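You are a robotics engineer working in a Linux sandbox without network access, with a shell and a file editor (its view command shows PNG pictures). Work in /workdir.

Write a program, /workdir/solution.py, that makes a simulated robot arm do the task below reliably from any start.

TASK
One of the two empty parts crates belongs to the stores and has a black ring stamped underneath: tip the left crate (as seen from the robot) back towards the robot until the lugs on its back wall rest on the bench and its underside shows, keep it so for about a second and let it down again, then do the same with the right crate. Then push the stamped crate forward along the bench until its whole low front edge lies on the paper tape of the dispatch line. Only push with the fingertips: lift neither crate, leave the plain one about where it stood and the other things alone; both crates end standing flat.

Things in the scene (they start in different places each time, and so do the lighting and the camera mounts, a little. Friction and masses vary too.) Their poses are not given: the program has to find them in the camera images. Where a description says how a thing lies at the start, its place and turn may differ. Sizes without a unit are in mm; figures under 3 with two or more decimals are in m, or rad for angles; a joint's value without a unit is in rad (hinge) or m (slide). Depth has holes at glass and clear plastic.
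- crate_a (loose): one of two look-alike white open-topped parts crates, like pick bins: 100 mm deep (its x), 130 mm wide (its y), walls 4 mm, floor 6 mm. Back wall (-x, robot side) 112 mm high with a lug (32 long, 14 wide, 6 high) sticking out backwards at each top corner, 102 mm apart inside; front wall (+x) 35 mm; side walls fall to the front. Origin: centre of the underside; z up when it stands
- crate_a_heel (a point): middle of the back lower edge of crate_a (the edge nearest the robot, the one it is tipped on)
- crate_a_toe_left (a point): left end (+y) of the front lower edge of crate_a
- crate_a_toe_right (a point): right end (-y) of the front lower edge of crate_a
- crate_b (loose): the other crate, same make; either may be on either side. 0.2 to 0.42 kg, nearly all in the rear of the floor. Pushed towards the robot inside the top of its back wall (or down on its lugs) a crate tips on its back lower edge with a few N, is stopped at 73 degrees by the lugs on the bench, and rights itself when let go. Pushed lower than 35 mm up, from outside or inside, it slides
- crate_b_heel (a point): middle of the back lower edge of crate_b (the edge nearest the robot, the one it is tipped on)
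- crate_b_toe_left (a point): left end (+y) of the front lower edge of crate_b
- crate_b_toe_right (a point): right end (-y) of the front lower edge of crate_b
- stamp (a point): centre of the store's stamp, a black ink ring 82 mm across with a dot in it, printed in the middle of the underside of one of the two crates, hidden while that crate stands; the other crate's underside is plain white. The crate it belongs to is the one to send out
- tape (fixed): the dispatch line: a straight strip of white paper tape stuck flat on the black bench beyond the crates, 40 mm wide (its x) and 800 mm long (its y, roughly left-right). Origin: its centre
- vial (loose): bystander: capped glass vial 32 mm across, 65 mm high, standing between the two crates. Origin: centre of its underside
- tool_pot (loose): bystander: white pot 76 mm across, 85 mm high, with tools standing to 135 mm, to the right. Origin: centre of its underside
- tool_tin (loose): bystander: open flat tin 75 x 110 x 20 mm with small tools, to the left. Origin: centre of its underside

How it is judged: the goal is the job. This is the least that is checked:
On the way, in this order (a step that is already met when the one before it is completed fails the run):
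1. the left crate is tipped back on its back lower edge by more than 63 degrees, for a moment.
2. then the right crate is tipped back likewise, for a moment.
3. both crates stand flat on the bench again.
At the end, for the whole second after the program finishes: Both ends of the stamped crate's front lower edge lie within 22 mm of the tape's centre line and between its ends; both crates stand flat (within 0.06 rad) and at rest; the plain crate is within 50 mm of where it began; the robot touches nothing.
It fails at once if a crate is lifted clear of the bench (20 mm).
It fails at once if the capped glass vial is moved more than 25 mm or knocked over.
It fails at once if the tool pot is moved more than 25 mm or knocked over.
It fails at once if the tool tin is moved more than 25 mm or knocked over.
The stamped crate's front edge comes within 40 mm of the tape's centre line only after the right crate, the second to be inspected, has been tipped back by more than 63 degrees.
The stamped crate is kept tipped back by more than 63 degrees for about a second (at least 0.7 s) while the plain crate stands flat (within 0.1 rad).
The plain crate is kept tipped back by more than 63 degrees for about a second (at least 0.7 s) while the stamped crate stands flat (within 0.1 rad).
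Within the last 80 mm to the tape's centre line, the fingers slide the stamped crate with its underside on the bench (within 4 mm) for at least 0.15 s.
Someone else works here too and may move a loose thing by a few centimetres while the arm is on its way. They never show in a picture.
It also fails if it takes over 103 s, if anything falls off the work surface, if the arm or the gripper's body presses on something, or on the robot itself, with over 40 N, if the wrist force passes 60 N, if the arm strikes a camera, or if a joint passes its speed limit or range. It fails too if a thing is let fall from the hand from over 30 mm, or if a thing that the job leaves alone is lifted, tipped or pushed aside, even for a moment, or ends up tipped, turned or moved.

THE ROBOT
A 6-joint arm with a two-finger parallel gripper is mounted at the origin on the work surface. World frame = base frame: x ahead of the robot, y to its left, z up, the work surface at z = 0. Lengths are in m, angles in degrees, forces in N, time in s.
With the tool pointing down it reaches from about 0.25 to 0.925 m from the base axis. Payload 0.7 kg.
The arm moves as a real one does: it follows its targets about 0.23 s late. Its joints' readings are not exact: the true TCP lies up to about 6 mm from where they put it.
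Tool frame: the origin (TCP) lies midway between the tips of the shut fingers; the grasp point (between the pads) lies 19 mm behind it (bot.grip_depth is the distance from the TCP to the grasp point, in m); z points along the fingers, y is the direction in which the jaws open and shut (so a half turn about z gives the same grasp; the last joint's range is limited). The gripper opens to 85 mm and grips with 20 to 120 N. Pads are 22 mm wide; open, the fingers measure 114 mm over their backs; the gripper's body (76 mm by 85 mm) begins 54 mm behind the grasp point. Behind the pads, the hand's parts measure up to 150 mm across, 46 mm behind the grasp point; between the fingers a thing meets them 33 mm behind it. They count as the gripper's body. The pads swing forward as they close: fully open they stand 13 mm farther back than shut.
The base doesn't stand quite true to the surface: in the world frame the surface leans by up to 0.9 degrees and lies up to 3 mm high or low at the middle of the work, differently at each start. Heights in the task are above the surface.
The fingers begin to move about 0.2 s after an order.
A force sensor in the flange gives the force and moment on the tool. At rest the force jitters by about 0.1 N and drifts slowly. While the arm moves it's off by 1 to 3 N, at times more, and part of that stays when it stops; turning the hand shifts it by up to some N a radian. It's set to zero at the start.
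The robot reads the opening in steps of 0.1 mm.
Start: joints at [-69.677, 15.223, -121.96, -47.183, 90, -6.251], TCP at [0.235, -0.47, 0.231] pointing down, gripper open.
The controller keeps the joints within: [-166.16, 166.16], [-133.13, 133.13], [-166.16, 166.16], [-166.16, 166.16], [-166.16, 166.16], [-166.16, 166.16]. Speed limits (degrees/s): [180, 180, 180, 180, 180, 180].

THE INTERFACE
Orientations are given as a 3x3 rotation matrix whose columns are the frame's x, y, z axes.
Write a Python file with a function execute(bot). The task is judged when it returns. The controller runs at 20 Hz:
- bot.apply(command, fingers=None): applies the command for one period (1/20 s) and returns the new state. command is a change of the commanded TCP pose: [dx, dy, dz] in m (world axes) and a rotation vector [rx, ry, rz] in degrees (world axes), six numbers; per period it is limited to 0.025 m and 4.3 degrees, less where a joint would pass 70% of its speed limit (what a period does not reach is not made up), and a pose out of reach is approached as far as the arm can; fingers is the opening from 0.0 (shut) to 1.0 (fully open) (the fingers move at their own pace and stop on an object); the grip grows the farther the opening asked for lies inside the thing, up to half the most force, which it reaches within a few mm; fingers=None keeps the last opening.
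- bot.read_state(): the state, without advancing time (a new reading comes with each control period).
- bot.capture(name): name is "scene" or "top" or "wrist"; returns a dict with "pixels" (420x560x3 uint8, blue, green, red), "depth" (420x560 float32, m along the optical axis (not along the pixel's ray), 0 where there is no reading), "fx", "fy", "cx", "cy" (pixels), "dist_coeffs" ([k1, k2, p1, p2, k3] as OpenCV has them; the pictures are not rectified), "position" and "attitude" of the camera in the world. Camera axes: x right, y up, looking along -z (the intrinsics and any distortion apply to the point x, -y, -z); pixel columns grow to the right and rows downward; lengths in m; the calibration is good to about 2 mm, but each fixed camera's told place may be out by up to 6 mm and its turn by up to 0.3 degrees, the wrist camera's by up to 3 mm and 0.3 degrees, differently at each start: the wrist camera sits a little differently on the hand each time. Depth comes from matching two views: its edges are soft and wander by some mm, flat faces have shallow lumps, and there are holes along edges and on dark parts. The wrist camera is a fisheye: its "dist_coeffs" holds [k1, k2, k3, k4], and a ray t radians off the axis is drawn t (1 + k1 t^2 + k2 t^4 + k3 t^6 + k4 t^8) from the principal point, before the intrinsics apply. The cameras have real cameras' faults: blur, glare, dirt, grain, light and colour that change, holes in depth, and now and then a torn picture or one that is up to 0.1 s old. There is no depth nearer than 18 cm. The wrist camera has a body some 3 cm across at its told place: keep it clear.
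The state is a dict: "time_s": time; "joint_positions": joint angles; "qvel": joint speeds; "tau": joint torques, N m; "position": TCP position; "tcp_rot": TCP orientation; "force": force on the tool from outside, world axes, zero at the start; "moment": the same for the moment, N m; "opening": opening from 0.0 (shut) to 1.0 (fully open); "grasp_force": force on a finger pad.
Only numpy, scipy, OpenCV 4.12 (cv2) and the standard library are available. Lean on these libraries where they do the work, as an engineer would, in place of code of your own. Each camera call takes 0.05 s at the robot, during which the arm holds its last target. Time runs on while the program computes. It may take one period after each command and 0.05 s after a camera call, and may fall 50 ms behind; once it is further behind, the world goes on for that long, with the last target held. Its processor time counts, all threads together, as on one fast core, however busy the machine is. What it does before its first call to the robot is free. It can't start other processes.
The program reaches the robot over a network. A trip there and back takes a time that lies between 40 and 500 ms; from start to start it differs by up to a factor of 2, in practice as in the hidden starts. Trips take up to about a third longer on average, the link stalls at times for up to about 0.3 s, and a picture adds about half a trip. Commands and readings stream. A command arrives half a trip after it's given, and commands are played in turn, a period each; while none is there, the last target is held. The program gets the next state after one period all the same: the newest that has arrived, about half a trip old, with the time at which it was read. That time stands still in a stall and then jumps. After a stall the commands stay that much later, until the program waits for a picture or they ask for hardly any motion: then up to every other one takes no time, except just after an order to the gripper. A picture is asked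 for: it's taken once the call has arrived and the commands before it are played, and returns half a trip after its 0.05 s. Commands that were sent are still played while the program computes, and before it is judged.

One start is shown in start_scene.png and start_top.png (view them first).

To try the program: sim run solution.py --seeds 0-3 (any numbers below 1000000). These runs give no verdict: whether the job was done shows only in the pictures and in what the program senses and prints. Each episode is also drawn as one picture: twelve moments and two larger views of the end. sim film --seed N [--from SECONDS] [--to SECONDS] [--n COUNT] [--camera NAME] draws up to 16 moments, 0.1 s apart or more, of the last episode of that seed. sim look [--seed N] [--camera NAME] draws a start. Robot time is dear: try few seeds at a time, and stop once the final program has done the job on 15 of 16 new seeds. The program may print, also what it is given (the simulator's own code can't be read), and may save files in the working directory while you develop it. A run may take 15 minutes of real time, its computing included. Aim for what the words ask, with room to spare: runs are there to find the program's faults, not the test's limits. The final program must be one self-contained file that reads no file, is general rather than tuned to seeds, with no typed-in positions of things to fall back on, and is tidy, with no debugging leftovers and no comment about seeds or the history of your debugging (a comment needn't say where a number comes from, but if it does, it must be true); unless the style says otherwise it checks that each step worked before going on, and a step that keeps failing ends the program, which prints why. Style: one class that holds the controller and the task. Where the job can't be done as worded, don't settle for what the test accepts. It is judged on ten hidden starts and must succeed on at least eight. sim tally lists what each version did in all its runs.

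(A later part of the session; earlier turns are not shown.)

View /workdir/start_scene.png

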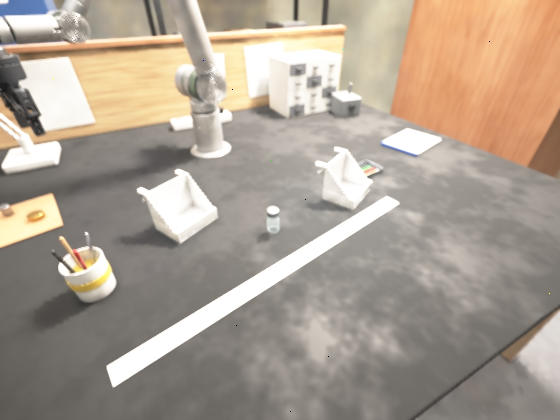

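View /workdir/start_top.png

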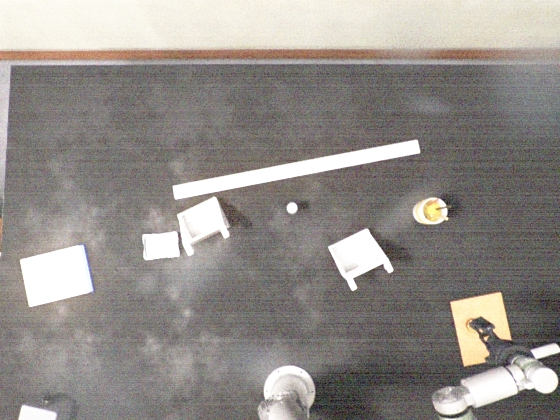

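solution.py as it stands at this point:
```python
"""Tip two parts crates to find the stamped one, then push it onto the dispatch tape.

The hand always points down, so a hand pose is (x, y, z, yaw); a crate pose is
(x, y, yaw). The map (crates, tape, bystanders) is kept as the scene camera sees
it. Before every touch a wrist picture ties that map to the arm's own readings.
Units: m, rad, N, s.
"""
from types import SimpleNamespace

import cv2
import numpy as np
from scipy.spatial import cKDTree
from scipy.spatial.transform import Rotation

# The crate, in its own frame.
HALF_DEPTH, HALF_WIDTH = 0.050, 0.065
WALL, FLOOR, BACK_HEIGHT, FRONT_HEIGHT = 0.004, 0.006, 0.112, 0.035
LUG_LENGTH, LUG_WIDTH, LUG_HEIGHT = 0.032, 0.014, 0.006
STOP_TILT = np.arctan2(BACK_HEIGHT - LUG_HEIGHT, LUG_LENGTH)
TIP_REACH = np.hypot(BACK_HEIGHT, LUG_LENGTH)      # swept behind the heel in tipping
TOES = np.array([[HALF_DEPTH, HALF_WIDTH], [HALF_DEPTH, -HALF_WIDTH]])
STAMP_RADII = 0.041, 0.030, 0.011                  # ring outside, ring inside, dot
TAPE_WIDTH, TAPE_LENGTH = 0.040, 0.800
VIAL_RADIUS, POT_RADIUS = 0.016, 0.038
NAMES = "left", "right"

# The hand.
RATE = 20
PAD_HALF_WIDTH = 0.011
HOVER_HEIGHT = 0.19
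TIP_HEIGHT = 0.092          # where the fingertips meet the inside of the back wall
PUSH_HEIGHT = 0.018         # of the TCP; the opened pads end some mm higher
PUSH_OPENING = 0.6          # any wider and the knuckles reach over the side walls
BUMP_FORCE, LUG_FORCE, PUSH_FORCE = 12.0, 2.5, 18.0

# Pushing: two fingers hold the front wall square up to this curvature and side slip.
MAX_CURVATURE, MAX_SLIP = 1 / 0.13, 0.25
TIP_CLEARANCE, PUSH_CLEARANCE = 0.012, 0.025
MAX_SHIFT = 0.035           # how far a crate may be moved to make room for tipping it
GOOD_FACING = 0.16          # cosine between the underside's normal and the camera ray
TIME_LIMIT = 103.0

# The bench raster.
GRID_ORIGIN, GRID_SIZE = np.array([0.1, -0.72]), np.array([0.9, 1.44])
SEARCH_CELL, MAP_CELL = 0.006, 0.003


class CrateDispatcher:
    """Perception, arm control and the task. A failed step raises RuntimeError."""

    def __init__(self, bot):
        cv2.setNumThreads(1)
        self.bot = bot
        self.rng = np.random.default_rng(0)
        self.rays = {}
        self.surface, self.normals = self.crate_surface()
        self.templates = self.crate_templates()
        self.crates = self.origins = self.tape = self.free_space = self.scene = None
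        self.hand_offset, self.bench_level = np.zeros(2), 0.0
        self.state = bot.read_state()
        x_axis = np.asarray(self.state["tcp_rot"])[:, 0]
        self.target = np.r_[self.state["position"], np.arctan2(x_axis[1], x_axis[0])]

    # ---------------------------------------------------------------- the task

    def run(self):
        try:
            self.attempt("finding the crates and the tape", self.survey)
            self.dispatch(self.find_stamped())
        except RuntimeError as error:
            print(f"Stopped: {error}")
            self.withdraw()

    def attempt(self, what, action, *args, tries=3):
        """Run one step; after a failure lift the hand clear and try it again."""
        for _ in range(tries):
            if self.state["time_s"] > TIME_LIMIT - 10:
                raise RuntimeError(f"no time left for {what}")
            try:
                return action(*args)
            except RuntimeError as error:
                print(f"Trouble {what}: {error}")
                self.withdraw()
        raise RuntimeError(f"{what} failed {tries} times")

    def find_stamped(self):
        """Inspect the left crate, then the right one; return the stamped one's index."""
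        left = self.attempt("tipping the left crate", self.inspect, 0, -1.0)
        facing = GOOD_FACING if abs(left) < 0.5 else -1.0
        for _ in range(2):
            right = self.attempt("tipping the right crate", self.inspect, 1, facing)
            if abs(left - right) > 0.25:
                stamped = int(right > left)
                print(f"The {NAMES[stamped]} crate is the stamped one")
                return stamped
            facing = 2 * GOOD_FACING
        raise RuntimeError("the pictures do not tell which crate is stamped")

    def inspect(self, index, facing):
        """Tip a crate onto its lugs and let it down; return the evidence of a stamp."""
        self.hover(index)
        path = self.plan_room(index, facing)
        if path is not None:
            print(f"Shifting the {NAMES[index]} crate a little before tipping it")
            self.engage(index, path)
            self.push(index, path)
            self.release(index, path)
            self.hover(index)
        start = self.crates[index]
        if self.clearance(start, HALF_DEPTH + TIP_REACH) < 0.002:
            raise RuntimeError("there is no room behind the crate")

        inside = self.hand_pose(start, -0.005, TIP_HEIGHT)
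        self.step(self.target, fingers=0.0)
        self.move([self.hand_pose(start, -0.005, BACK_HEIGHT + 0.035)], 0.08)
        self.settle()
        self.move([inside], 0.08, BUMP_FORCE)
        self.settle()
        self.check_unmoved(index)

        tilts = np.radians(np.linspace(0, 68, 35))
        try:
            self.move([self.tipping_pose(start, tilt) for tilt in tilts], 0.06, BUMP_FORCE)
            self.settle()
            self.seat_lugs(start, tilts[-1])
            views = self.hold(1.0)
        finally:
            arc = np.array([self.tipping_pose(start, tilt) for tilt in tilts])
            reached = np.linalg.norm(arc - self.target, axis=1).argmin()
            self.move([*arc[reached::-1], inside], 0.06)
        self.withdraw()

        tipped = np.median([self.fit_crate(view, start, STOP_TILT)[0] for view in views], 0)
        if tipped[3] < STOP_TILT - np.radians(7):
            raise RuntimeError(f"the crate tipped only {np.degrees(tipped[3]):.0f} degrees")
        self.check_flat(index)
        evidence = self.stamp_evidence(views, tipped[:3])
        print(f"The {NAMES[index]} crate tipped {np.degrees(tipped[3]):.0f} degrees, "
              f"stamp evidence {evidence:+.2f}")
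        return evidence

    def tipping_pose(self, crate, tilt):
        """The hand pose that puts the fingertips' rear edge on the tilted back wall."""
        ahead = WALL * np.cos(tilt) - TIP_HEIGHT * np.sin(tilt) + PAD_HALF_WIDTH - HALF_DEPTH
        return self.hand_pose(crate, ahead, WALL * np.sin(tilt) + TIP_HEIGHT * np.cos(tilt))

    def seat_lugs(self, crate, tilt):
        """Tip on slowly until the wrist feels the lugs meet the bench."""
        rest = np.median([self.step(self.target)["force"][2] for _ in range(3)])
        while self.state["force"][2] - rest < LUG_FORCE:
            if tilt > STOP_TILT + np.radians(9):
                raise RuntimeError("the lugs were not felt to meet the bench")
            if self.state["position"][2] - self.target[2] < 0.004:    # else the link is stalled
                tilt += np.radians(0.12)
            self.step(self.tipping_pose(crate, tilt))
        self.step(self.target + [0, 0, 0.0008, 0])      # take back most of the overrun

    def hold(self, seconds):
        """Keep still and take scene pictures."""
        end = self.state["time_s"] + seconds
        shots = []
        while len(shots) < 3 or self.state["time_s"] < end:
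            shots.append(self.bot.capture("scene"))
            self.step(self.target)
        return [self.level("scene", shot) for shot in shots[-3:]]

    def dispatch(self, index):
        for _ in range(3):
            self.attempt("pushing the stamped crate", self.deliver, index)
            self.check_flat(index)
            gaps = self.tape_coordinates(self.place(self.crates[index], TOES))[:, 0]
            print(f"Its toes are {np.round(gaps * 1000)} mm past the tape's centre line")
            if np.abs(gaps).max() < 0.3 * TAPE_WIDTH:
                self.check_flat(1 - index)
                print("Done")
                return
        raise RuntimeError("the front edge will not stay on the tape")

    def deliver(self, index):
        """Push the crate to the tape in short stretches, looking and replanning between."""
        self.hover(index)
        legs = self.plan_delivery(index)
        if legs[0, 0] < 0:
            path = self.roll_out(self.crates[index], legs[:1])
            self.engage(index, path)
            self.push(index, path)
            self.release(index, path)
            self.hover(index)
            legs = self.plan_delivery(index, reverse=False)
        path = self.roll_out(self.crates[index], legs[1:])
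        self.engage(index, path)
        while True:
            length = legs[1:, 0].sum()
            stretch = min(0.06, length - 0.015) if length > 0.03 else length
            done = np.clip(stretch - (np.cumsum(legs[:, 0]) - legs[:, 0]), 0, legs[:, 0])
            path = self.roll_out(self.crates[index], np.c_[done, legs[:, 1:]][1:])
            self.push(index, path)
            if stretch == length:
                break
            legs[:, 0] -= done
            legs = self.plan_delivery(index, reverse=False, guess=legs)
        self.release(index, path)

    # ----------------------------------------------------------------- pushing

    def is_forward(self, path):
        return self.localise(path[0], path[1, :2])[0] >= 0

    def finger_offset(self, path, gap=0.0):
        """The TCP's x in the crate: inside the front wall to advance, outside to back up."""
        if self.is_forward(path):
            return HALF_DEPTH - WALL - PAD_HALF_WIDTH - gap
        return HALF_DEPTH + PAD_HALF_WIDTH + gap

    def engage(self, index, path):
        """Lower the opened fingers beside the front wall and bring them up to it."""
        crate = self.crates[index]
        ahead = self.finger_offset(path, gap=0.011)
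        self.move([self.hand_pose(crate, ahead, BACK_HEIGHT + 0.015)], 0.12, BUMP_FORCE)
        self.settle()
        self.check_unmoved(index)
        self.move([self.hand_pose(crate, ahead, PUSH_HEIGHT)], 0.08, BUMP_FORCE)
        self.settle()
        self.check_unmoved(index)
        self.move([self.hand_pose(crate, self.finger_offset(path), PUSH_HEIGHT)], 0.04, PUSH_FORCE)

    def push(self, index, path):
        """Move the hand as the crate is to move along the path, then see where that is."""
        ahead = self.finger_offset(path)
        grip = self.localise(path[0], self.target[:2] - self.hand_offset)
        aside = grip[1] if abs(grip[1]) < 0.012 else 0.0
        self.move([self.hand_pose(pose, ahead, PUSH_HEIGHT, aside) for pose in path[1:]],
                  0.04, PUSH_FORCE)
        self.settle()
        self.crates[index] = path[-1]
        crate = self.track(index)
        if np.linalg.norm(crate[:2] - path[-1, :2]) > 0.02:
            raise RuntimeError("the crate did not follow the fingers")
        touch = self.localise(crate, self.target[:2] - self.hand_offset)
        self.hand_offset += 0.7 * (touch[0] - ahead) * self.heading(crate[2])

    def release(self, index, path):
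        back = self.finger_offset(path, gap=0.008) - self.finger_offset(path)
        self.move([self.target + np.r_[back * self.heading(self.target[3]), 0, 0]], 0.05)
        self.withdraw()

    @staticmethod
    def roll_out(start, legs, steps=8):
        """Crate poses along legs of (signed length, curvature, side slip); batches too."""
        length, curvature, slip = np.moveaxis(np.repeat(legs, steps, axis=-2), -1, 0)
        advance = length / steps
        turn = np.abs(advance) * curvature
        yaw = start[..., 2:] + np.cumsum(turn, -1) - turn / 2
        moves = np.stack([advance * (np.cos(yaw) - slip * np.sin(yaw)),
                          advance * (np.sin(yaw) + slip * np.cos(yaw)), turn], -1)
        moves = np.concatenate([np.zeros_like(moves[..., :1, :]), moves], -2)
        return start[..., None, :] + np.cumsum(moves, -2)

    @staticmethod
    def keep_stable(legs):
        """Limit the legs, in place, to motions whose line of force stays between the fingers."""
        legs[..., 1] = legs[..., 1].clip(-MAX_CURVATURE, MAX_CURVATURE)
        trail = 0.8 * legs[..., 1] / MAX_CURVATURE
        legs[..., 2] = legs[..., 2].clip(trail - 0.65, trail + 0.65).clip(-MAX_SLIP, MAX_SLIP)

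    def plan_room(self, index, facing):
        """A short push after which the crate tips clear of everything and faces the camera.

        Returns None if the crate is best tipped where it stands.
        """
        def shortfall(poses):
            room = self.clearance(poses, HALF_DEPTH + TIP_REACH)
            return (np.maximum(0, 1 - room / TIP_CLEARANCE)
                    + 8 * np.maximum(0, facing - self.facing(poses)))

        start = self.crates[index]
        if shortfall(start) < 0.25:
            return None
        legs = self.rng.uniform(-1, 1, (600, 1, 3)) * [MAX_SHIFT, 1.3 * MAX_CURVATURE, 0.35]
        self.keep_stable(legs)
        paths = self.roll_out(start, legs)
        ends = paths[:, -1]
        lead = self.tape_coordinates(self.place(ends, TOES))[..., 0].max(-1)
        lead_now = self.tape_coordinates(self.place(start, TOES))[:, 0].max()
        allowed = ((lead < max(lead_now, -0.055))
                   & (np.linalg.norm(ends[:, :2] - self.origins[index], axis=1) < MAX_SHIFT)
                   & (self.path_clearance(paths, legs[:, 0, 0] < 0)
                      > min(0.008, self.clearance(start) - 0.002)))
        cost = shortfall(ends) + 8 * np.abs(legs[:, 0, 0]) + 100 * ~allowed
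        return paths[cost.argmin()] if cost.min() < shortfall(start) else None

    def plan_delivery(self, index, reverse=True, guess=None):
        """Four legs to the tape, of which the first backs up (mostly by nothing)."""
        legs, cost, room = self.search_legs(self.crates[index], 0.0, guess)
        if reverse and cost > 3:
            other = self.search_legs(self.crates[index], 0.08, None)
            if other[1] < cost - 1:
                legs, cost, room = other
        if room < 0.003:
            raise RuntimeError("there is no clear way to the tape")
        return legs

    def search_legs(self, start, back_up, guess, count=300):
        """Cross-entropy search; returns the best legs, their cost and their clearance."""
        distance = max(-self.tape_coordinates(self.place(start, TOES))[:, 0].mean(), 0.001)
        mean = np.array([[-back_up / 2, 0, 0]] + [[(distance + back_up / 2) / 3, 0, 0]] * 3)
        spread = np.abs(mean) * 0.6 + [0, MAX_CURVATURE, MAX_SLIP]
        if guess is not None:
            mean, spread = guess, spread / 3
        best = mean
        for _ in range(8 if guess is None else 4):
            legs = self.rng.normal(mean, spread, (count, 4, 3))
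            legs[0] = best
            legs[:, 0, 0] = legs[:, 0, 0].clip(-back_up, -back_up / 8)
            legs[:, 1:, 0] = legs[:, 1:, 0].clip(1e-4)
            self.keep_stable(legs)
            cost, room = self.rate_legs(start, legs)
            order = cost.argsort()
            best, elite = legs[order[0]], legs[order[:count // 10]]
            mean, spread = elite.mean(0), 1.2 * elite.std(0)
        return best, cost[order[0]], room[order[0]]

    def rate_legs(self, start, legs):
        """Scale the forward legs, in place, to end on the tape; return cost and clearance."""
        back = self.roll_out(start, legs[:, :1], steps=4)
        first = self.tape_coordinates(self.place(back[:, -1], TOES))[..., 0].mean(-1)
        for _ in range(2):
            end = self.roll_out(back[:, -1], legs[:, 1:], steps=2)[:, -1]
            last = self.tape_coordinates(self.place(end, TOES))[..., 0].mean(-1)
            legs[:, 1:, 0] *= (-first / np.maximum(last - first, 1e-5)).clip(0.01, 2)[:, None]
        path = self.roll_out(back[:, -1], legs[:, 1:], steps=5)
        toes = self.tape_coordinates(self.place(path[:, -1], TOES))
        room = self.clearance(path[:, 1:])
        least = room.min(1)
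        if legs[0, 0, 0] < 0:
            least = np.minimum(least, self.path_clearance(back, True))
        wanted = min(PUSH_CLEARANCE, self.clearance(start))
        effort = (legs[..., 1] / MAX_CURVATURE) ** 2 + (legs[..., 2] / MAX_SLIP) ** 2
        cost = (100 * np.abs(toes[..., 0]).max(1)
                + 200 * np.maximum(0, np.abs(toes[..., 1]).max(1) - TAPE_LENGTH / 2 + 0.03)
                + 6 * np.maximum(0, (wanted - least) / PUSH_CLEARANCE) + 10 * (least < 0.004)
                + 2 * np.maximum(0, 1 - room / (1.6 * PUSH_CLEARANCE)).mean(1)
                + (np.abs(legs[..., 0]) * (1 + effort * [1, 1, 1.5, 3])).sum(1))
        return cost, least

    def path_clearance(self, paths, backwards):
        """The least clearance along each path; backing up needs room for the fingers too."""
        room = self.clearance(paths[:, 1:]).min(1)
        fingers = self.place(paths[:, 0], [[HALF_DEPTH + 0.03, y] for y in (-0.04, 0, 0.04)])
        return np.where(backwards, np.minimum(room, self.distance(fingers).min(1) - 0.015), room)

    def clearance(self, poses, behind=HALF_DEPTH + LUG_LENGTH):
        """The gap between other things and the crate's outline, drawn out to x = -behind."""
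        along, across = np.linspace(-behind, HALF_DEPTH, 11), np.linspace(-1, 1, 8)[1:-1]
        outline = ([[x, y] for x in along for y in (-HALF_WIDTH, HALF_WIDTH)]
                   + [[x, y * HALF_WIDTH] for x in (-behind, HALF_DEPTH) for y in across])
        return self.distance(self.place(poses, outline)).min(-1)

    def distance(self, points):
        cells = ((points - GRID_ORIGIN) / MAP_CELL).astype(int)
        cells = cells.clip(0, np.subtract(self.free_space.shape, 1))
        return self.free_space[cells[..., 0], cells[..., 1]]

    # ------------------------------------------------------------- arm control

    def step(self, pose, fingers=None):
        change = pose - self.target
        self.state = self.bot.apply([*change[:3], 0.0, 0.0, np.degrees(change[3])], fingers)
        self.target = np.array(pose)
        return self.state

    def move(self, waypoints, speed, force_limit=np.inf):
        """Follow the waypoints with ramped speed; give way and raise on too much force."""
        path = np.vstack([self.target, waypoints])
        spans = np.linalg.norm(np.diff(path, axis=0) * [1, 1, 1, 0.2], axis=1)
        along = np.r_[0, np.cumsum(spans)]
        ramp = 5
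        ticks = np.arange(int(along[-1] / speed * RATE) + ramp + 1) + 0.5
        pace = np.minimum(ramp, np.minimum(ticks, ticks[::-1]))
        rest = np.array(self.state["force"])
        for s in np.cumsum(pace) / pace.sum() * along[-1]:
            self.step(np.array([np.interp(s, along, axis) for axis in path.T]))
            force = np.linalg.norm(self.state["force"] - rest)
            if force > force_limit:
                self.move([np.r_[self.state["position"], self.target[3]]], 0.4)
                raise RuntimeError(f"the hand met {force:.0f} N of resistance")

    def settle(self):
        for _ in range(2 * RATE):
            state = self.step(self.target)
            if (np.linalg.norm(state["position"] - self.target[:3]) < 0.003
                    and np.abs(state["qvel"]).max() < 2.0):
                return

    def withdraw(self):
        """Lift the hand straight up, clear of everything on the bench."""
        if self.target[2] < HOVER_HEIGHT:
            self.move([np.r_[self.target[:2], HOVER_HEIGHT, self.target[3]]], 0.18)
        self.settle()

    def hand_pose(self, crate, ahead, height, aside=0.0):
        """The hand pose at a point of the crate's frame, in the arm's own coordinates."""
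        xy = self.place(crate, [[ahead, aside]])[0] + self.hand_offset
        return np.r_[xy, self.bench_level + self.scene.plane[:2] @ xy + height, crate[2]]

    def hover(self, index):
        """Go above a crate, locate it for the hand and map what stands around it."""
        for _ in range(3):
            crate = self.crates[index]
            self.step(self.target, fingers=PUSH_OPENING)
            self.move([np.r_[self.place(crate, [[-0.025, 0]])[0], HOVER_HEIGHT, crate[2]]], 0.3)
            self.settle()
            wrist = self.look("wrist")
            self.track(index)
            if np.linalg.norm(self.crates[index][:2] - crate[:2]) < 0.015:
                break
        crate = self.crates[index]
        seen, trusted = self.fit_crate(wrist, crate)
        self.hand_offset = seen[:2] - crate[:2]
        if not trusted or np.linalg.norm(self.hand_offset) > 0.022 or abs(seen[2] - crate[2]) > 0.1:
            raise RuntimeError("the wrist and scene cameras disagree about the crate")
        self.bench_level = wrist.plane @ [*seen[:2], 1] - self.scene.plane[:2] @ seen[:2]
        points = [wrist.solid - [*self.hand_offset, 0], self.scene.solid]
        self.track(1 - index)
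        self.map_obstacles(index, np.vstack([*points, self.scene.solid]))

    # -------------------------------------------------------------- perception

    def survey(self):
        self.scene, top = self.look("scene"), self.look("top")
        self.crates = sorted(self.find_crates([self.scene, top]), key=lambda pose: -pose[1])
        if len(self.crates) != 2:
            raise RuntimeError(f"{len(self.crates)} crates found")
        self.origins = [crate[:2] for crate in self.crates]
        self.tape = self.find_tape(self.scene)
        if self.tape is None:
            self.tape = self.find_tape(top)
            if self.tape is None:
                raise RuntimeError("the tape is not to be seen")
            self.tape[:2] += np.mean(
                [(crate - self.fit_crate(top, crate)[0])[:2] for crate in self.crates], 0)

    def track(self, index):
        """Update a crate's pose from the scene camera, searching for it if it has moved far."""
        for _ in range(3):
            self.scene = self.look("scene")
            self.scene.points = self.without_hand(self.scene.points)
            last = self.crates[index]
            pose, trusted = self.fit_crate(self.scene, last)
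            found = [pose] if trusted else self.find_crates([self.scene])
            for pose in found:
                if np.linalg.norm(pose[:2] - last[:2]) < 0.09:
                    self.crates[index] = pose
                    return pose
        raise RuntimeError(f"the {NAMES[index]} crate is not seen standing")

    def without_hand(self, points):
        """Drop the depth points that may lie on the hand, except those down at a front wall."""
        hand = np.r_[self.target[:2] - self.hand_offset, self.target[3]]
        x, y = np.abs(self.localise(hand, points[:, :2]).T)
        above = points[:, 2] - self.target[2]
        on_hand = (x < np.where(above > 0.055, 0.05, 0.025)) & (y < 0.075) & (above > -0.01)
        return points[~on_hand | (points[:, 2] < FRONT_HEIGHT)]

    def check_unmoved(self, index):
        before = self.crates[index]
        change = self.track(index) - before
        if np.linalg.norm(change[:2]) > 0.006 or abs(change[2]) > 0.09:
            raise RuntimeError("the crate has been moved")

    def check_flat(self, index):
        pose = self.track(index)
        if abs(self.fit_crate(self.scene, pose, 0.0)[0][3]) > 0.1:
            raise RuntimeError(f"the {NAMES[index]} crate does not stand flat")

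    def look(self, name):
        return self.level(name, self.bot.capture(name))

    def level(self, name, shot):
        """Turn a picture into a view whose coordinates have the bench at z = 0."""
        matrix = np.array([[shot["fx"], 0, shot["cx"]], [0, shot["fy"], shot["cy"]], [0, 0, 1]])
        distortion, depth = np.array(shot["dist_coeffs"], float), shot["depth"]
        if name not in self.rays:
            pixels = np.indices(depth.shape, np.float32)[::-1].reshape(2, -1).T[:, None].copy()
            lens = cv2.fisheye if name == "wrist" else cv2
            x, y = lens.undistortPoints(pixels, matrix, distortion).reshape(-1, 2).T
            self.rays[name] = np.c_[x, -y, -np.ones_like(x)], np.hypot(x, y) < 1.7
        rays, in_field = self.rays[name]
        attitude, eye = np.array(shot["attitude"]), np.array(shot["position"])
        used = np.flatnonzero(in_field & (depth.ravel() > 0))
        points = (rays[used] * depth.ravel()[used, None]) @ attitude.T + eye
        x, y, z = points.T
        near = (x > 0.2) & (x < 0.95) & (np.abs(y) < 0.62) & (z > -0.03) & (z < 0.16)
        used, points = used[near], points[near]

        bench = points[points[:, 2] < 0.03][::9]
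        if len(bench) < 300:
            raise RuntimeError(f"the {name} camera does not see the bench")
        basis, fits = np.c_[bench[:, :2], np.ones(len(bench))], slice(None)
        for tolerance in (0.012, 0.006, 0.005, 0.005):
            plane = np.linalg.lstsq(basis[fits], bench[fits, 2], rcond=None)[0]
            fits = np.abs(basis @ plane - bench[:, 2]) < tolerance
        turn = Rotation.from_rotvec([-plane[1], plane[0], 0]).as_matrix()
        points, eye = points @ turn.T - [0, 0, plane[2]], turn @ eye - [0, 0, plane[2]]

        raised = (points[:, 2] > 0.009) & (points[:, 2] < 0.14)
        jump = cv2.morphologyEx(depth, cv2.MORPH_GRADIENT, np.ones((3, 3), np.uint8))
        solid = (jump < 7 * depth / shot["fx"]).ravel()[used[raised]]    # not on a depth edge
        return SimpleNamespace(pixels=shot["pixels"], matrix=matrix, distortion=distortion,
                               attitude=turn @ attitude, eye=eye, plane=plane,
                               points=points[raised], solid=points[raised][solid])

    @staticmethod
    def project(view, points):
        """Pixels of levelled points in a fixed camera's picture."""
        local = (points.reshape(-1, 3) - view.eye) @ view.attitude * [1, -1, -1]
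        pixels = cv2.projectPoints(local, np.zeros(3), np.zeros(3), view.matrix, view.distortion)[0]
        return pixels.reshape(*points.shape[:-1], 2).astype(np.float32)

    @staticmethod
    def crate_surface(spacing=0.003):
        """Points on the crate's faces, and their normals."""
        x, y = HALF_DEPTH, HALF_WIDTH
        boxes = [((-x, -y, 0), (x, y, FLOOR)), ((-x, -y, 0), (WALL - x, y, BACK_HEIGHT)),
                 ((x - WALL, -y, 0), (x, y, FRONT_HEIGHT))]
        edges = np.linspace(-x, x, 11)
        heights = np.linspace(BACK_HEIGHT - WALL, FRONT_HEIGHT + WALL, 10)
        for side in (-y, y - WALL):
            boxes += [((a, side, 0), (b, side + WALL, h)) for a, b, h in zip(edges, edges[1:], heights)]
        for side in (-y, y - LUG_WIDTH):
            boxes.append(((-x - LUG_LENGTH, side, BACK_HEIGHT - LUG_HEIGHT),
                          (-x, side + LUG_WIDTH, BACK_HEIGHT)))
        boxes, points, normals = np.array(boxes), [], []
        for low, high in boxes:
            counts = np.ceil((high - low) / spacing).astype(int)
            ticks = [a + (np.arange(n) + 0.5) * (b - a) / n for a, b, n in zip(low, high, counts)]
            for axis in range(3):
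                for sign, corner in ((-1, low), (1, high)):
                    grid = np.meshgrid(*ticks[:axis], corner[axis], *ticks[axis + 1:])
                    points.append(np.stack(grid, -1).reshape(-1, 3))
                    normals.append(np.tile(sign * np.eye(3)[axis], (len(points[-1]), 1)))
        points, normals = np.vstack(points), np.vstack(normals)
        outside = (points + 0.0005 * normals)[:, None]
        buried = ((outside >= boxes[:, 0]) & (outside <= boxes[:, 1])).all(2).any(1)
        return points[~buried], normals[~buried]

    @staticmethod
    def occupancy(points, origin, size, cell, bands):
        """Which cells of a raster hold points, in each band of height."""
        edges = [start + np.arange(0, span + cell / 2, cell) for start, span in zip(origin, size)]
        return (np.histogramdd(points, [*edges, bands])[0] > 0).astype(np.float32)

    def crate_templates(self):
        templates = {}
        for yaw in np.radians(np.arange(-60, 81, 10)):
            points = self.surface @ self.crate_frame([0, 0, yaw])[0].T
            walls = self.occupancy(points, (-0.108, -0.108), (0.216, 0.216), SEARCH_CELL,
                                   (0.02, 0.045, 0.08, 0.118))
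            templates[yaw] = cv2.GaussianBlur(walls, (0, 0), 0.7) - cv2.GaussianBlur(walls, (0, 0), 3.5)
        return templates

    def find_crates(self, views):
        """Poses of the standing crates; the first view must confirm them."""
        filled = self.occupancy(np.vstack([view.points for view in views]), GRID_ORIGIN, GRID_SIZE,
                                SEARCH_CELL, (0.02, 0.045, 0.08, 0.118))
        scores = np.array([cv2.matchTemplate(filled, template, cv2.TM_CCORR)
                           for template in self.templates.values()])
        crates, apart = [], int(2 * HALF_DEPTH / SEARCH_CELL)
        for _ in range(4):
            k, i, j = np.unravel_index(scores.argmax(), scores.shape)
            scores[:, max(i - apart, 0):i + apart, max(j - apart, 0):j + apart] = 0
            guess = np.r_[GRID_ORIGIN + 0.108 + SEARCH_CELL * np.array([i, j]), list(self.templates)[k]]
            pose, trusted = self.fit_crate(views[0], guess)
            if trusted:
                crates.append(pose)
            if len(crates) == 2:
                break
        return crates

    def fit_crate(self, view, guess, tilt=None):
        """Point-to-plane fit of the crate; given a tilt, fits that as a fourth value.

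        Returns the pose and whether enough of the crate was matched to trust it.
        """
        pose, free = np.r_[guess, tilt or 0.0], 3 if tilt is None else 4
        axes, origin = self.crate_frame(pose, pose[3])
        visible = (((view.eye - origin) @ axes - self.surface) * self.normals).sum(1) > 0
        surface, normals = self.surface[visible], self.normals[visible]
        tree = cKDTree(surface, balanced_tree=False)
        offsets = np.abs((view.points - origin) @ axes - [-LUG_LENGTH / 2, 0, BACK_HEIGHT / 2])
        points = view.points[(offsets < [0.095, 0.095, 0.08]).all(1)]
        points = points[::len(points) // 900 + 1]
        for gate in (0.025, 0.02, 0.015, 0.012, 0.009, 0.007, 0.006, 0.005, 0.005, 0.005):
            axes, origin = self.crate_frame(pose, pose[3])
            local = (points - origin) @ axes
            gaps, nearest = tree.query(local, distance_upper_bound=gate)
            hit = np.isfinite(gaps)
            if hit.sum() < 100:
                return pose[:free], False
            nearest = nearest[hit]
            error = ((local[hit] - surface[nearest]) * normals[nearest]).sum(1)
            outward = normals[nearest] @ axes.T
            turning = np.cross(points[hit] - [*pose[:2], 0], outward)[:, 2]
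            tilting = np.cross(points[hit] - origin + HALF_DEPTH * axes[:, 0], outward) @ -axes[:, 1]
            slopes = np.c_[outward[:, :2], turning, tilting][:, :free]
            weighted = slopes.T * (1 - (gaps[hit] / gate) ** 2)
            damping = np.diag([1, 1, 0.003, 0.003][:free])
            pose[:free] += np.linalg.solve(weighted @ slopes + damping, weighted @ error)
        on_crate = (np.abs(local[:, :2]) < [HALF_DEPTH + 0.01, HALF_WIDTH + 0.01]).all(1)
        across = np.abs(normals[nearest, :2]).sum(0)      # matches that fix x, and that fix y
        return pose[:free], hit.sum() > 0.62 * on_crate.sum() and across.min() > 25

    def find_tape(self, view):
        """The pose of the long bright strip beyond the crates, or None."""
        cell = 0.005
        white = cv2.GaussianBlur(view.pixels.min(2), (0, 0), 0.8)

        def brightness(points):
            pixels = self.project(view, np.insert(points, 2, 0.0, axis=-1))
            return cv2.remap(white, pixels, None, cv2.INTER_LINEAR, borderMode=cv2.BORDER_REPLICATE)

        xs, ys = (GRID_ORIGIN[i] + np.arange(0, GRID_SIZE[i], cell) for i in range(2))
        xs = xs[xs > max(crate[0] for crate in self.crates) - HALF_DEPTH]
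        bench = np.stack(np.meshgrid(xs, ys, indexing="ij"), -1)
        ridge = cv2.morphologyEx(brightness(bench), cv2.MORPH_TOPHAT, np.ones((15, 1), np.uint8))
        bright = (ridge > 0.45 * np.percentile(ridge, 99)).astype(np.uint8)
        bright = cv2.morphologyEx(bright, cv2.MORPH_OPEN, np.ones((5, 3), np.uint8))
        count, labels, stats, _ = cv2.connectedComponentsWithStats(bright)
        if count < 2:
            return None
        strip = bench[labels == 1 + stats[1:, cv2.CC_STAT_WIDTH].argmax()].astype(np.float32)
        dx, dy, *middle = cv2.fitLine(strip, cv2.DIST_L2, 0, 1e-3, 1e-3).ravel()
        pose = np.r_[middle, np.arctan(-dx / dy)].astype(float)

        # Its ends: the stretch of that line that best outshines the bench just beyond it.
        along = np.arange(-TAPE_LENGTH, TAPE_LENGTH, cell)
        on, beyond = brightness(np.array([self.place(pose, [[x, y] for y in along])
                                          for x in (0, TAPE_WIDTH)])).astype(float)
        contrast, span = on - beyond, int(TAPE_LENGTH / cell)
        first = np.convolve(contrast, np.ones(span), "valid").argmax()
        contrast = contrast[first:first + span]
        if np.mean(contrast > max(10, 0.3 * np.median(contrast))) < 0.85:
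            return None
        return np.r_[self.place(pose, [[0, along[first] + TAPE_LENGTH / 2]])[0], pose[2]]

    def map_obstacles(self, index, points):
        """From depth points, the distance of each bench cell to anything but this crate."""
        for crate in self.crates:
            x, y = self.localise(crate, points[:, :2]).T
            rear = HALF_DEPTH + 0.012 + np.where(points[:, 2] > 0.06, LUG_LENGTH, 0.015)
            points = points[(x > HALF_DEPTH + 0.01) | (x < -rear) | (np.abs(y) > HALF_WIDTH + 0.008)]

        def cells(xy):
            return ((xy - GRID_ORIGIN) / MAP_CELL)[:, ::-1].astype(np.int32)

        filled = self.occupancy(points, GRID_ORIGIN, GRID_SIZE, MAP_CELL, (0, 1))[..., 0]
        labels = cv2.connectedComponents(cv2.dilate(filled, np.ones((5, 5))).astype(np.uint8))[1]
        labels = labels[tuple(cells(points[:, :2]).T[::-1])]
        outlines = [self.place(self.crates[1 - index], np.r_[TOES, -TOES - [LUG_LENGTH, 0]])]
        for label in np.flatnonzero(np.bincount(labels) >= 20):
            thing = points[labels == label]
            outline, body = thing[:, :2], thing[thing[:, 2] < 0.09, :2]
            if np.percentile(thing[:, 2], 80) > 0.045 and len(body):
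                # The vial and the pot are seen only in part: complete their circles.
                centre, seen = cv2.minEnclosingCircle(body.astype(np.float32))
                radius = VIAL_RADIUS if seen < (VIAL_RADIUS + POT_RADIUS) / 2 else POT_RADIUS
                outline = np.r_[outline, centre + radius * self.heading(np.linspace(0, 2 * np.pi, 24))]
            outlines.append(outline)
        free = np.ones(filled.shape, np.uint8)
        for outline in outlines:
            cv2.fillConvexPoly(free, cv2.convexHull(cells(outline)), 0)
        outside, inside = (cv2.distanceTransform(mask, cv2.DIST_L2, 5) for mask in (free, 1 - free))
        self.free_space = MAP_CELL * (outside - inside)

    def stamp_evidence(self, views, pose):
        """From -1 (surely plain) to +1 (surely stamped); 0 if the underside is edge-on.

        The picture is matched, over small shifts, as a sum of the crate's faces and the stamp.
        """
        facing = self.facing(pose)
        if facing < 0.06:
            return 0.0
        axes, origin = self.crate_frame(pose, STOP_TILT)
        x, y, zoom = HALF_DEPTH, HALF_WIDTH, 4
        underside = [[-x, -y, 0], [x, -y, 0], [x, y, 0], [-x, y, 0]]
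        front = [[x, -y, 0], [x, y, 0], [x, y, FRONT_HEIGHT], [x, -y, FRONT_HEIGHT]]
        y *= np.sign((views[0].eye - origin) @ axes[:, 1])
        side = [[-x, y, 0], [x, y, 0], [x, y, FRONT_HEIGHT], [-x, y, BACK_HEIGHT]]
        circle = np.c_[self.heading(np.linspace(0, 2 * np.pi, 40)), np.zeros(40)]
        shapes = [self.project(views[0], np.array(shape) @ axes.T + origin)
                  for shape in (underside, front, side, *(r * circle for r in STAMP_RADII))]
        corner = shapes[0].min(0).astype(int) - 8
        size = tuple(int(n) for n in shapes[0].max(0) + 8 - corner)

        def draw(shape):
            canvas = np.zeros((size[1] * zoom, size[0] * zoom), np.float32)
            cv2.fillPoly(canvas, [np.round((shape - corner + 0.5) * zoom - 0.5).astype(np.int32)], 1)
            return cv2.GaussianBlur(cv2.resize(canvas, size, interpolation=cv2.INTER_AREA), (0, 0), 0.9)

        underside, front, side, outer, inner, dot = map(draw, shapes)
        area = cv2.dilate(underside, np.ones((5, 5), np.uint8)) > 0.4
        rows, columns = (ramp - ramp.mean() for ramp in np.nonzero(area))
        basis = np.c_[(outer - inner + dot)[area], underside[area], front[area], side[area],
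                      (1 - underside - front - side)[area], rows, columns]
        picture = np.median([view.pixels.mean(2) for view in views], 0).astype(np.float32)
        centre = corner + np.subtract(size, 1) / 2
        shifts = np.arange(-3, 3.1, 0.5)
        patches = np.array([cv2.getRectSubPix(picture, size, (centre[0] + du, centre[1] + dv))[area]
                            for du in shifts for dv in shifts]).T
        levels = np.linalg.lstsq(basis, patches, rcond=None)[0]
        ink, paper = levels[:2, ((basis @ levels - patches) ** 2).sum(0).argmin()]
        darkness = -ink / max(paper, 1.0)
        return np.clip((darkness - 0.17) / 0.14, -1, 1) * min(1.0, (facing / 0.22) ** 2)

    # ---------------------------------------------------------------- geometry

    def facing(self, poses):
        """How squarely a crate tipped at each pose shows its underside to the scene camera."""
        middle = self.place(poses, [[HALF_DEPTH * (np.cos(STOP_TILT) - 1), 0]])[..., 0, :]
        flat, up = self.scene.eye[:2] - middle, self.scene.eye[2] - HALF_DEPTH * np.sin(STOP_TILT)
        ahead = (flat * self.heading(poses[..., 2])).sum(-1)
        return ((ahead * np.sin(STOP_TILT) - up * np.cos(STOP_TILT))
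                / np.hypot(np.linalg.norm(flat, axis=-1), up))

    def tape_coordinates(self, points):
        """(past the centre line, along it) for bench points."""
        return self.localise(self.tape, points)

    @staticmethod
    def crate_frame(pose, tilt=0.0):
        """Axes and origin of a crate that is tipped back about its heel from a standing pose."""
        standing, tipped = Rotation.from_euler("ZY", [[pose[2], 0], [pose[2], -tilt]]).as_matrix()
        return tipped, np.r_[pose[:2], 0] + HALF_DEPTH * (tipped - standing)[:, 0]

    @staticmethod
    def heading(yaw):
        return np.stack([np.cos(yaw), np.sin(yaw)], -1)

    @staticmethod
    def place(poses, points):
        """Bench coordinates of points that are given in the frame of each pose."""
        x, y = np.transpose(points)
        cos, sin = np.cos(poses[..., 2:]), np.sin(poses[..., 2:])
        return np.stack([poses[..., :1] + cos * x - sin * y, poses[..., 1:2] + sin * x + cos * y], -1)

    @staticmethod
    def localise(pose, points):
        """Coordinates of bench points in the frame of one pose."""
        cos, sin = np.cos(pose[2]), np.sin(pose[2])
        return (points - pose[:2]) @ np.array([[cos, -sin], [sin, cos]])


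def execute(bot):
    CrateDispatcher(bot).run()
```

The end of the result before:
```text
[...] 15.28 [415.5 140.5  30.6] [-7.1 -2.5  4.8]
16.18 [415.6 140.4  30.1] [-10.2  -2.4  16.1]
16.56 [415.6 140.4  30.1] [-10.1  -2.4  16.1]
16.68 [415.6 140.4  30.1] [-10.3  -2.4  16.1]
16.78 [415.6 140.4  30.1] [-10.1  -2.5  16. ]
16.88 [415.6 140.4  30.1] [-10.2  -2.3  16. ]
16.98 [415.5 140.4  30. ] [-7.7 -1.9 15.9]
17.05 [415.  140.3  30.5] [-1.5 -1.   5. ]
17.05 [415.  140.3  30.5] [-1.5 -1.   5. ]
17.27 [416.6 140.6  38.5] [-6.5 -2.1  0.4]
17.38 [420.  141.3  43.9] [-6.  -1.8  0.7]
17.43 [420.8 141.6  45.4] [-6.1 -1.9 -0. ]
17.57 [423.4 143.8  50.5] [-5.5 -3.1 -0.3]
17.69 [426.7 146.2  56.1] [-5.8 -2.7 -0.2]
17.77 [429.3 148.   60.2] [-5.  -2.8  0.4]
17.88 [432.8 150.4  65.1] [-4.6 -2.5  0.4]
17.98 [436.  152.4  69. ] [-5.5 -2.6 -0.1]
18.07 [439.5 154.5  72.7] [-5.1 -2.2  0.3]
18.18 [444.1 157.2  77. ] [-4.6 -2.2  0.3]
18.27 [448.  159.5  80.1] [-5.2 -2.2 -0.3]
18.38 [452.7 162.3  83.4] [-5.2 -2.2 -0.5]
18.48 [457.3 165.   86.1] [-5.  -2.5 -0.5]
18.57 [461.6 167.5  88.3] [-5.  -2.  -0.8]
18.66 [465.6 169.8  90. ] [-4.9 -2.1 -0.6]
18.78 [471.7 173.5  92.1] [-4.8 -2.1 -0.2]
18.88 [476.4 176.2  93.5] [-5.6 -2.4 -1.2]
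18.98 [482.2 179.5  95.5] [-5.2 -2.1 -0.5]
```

```bash
cd /workdir; cat > ed.py <<'E'
s=open('solution.py').read()
def rep(a,b):
    global s
    assert s.count(a)==1,a
    s=s.replace(a,b)
rep('MAX_SHIFT = 0.035 ','MAX_SHIFT = 0.032 ')
rep('''self.free_space = self.scene = None
        self.hand_offset, self.bench_level = np.zeros(2), 0.0
''','''self.scene = None
        self.clutter = self.free_space = None
        self.hand_offset, self.bench_level, self.height_bias = np.zeros(2), 0.0, 0.0
''')
a=s.index('        start = self.crates[index]\n        if self.clearance(start, HALF'); b=s.index('        tilts = np.radians')
s=s[:a]+'''        start = self.crates[index]
        self.step(self.target, fingers=0.0)
        self.move([self.hand_pose(start, 0.015, BACK_HEIGHT + 0.035)], 0.08)
        self.settle()
        self.move([self.hand_pose(start, 0.015, TIP_HEIGHT)], 0.08, BUMP_FORCE)
        self.settle()
        self.check_unmoved(index)
        self.map_obstacles(index)
        if self.clearance(start, HALF_DEPTH + TIP_REACH) < 0.002:
            raise RuntimeError("there is no room behind the crate")

'''+s[b:]
rep('views = self.hold(1.0)','shots = self.hold(0.8)')
rep('*arc[reached::-1], inside]','*arc[reached::-1], self.hand_pose(start, -0.01, TIP_HEIGHT)]')
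rep('''        tipped = np.median(''','''        views = [self.level("scene", shot) for shot in shots[-3:]]
        tipped = np.median(''')
rep('''        return [self.level("scene", shot) for shot in shots[-3:]]

''','''        return shots

''')
rep('''feels the lugs meet the bench."""''','''feels the lugs meet the bench; learn its height there."""''')
rep('''        self.step(self.target + [0, 0, 0.0008, 0])      # take back most of the overrun
''','''        self.height_bias += self.state["position"][2] - self.tipping_pose(crate, STOP_TILT)[2]
        self.step(self.target + [0, 0, 0.0008, 0])      # take back most of the overrun
''')
rep('''        return np.r_[xy, self.bench_level + self.scene.plane[:2] @ xy + height, crate[2]]''',
'''        bench = self.bench_level + self.height_bias + self.scene.plane[:2] @ xy
        return np.r_[xy, bench + height, crate[2]]''')
rep('''        ahead = self.finger_offset(path, gap=0.011)
        self.move([self.hand_pose(crate, ahead, BACK_HEIGHT + 0.015)], 0.12, BUMP_FORCE)
''','''        ahead = self.finger_offset(path, gap=0.011 if self.is_forward(path) else 0.016)
        self.move([self.hand_pose(crate, ahead, height) for height in (BACK_HEIGHT + 0.025, 0.075)],
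                  0.12, BUMP_FORCE)
''')
rep('PUSH_HEIGHT)], 0.08, BUMP_FORCE)','PUSH_HEIGHT)], 0.06, BUMP_FORCE)')
rep('''        path = self.roll_out(self.crates[index], legs[1:])
        self.engage(index, path)
        while True:
''','''        self.engage(index, self.roll_out(self.crates[index], legs[1:]))
        while True:
            self.map_obstacles(index)
            legs = self.plan_delivery(index, reverse=False, guess=legs)
''')
rep('''            legs[:, 0] -= done
            legs = self.plan_delivery(index, reverse=False, guess=legs)
''','''            legs[:, 0] -= done
''')
a=s.index('        seen, trusted = self.fit_crate(wrist'); b=s.index('    # -------------------------------------------------------------- perc')
s=s[:a]+'''        seen, trusted = self.fit_crate(wrist, crate)
        shift = seen - crate
        if not trusted or np.linalg.norm(shift[:2]) > 0.022 or abs(shift[2]) > 0.1:
            raise RuntimeError("the wrist and scene cameras disagree about the crate")
        # The hand leans a little against its readings, which tilts the wrist camera's bench.
        lean = wrist.plane[:2] - self.scene.plane[:2]
        self.hand_offset = shift[:2] - lean * HOVER_HEIGHT
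        self.bench_level = wrist.plane[2] + lean @ seen[:2]
        points = np.vstack([wrist.solid - [*shift[:2], 0], self.scene.solid])
        self.locate(1 - index)
        self.clutter = self.without_crates(points)
        self.map_obstacles(index)

'''+s[b:]
a=s.index('    def track(self'); b=s.index('    def without_hand')
s=s[:a]+'''    def locate(self, index):
        """Update a crate's pose from a new scene picture; False if it is not seen standing."""
        self.scene = self.look("scene")
        self.scene.points = self.without_hand(self.scene.points)
        last = self.crates[index]
        pose, trusted = self.fit_crate(self.scene, last)
        for pose in [pose] if trusted else self.find_crates([self.scene]):
            if np.linalg.norm(pose[:2] - last[:2]) < 0.09:
                self.crates[index] = pose
                return True
        return False

    def track(self, index):
        if not any(self.locate(index) for _ in range(3)):
            raise RuntimeError(f"the {NAMES[index]} crate is not seen standing")
        return self.crates[index]

    def without_crates(self, points):
        for crate in self.crates:
            x, y = self.localise(crate, points[:, :2]).T
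            rear = HALF_DEPTH + 0.012 + np.where(points[:, 2] > 0.06, LUG_LENGTH, 0.015)
            points = points[(x > HALF_DEPTH + 0.01) | (x < -rear) | (np.abs(y) > HALF_WIDTH + 0.008)]
        return points

'''+s[b:]
a=s.index('    def map_obstacles'); b=s.index('        def cells(xy)')
s=s[:a]+'''    def map_obstacles(self, index):
        """The distance of each bench cell to anything but this crate.

        What was seen from the hover pose is kept, as the hand may hide it in the latest picture.
        """
        points = np.vstack([self.clutter, self.without_crates(self.without_hand(self.scene.solid))])

'''+s[b:]
rep('''                self.check_flat(1 - index)
                print("Done")
''','''                if self.locate(1 - index):
                    moved = np.linalg.norm(self.crates[1 - index][:2] - self.origins[1 - index])
                    print(f"The plain crate stands {moved * 1000:.0f} mm from where it began")
''')
open('solution.py','w').write(s)
s=open('wrap.txt').read()
rep('''    def hold(''','''    def locate(s,i):
        r=super().locate(i)
        if not r: print(' t',round(s.state['time_s'],1),'LOST',i)
        return r
    def plan_delivery(s,i,**k):
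        l=super().plan_delivery(i,**k); s.maps.append((s.free_space,list(s.crates),s.tape,i)); return l
    def hold(''')
rep("def execute(bot):\n    r=Rec(bot); d=Dbg(r)\n    try: d.run()","def execute(bot):\n    r=Rec(bot); d=Dbg(r)\n    try: d.run(); r.capture('wrist')")
open('wrap.txt','w').write(s)
E
python3 ed.py; cat solution.py wrap.txt > dbg.py; sim run dbg.py --seeds 8-11
```

```text
seed 8: ran (59.03 s, 1.6 s of it while the program computed)
  peaks (forces smoothed over 0.04 s; joint_speed as a share of its limit): {'wrist_N': 11.74, 'joint_speed': 0.21}; upsets: ['crate_a was moved 16 mm at 5.7 s']
  printed:
     t 4.5 hover 0 [531.  193.7  29.2] off [-6.5 -0. ] room 43 43
    Trouble tipping the left crate: the crate has been moved
     t 10.2 hover 0 [540.2 206.7  28.6] off [-6.6 -0. ] room 26 26
     t 21.3 hold Fz 4.6 11.2 z 28.7
    The left crate tipped 73 degrees, stamp evidence +0.76
     t 28.2 hover 1 [ 420.9 -220.2   13.2] off [-4.4  1.4] room 43 43
     t 39.0 hold Fz 5.2 9.5 z 29.1
    The right crate tipped 74 degrees, stamp evidence -1.00
    The left crate is the stamped one
     t 45.6 hover 0 [539.  205.5  27.6] off [-7.1  0.2] room 32 32
     t 53.2 push [ 47.1  10.  -12.9] err [-1.3  1.  -1.2] room 43 F [2.6 1.9 3. ]
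     t 54.5 push [15.4  4.2  2.7] err [ 0.1 -1.5 -1.2] room 44 F [1.5 1.  1.7]
    Its toes are [ 2. -1.] mm past the tape's centre line
    The plain crate stands 1 mm from where it began
    file 111225
    force jumps [21, 22, 38, 39, 40]
seed 9: ran (67.98 s, 1.53 s of it while the program computed)
  peaks (forces smoothed over 0.04 s; joint_speed as a share of its limit): {'wrist_N': 14.08, 'joint_speed': 0.23}; upsets: ['crate_a was moved 22 mm at 5.7 s']
  printed:
     t 4.3 hover 0 [430.9 174.4  46.3] off [ 0.6 -0.3] room 79 79
    Trouble tipping the left crate: the crate has been moved
     t 10.7 hover 0 [412.1 162.4  44.4] off [0.2 1. ] room 95 95
     t 22.6 hold Fz 4.2 10.5 z 28.2
    The left crate tipped 73 degrees, stamp evidence +0.12
     t 29.0 hover 1 [ 493.1 -107.2   26.7] off [1.2 0.5] room 93 93
     t 40.4 hold Fz 4.1 10.6 z 28.1
    The right crate tipped 74 degrees, stamp evidence -1.00
    The left crate is the stamped one
     t 46.7 hover 0 [411.4 162.9  46.1] off [-0.2 -0.6] room 96 96
     t 54.9 push [ 48.5  35.3 -12.8] err [-0.8  0.4  0.3] room 57 F [ 7.2  5.6 11.5]
     t 57.5 push [52.7 28.5 -7.4] err [-0.1  0.8 -2.5] room 52 F [6.3 2.2 8.3]
     t 60.3 push [56.8 19.5 -4.6] err [-1.1  3.2 -1.2] room 48 F [2.3 1.8 3. ]
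     t 61.8 push [14.4  4.2 -1.1] err [-0.1  0.9 -0.3] room 48 F [1.4 1.5 1.7]
     t 63.2 push [14.4  3.7  0.3] err [ 0.7 -1.8 -0.4] room 52 F [1.2 2.7 2.3]
    Its toes are [1. 1.] mm past the tape's centre line
    The plain crate stands 2 mm from where it began
    file 108894
    force jumps [22, 23, 24, 40, 41, 53, 55, 56]
seed 10: ran (65.61 s, 1.52 s of it while the program computed)
  peaks (forces smoothed over 0.04 s; joint_speed as a share of its limit): {'wrist_N': 12.7, 'joint_speed': 0.2}
  printed:
     t 4.3 hover 0 [613.7 178.1  26.6] off [-5.4 -2.5] room 44 43
     t 15.3 hold Fz 5.7 11.8 z 29.1
    The left crate tipped 73 degrees, stamp evidence +0.06
     t 21.8 hover 1 [ 562.9 -224.3   32.2] off [-2.4 -0.3] room 24 8
    Shifting the right crate a little before tipping it
     t 28.2 push [-2.6 -1.1 -1.2] err [-0.1 -0.8 -0.2] room 21 F [2.1 1.2 1.1]
     t 31.8 hover 1 [ 560.  -226.3   31. ] off [-2.9 -0.4] room 21 11
     t 42.7 hold Fz 4.2 8.1 z 29.8
    The right crate tipped 73 degrees, stamp evidence +1.00
    The right crate is the stamped one
     t 47.8 hover 1 [ 558.1 -227.4   30.6] off [-2.2 -0.2] room 21 13
     t 55.5 push [ 51.5  31.2 -10.4] err [-0.4 -0.3 -1.3] room 67 F [2.9 1.9 3.5]
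     t 57.9 push [57.3 17.5 -4.6] err [-0.5  0.8 -0.7] room 109 F [1.3 1.5 1.5]
     t 59.7 push [32.4  6.9 -2. ] err [-0.6 -0.1 -0.5] room 127 F [1.4 0.8 2.1]
     t 61.1 push [15.3  2.7 -0.1] err [-0.1  0.6 -1.1] room 127 F [1.1 1.2 1.3]
    Its toes are [ 2. -1.] mm past the tape's centre line
    The plain crate stands 1 mm from where it began
    file 108473
    force jumps [15, 16, 42, 43, 44]
seed 11: ran (76.7 s, 2.11 s of it while the program computed)
  peaks (forces smoothed over 0.04 s; joint_speed as a share of its limit): {'wrist_N': 10.84, 'joint_speed': 0.27}
  printed:
     t 4.7 hover 0 [399.6 298.7  39.4] off [0.7 2.4] room 74 74
     t 15.8 hold Fz 5.7 11.3 z 28.9
    The left crate tipped 75 degrees, stamp evidence +0.02
     t 22.5 hover 1 [ 454.8 -128.7   31.2] off [0.1 2.9] room 69 69
     t 33.8 hold Fz 4.9 9.6 z 29.0
    The right crate tipped 74 degrees, stamp evidence -1.00
    The left crate is the stamped one
     t 40.6 hover 0 [397.1 295.6  35.4] off [0.3 3. ] room 80 80
     t 49.5 push [-51.9 -18.6 -21.4] err [-2.6 -4.9  5.5] room 141 F [1.5 1.9 1.8]
     t 53.1 hover 0 [342.4 270.5  20.3] off [-0.6  3.8] room 141 141
     t 61.7 push [ 60.6  -3.2 -20.4] err [-1.2  1.8 -0.8] room 65 F [2.1 1.1 1.8]
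     t 65.0 push [ 56.6 -22.1  -9.1] err [-1.4  1.6 -1.2] room 41 F [4.1 2.1 5.8]
     t 67.8 push [ 57.7 -16.7   7.7] err [ 0.1  0.  -1.3] room 42 F [2.8 1.9 3.7]
     t 70.7 push [59.7 -7.4 13.5] err [-0.1  1.5 -0.8] room 42 F [1.5 1.3 2. ]
     t 72.4 push [28.   2.7  5. ] err [-1.2  1.5 -0.4] room 40 F [1.6 0.9 1.6]
    Its toes are [ 0. -2.] mm past the tape's centre line
    The plain crate stands 1 mm from where it began
    file 106822
    force jumps [15, 16, 17, 33, 34, 35]
seed 8 drawn, picture: /workdir/pics/film_25_8.png
seed 9 drawn, picture: /workdir/pics/film_25_9.png
seed 10 drawn, picture: /workdir/pics/film_25_10.png
seed 11 drawn, picture: /workdir/pics/film_25_11.png
4 run
```

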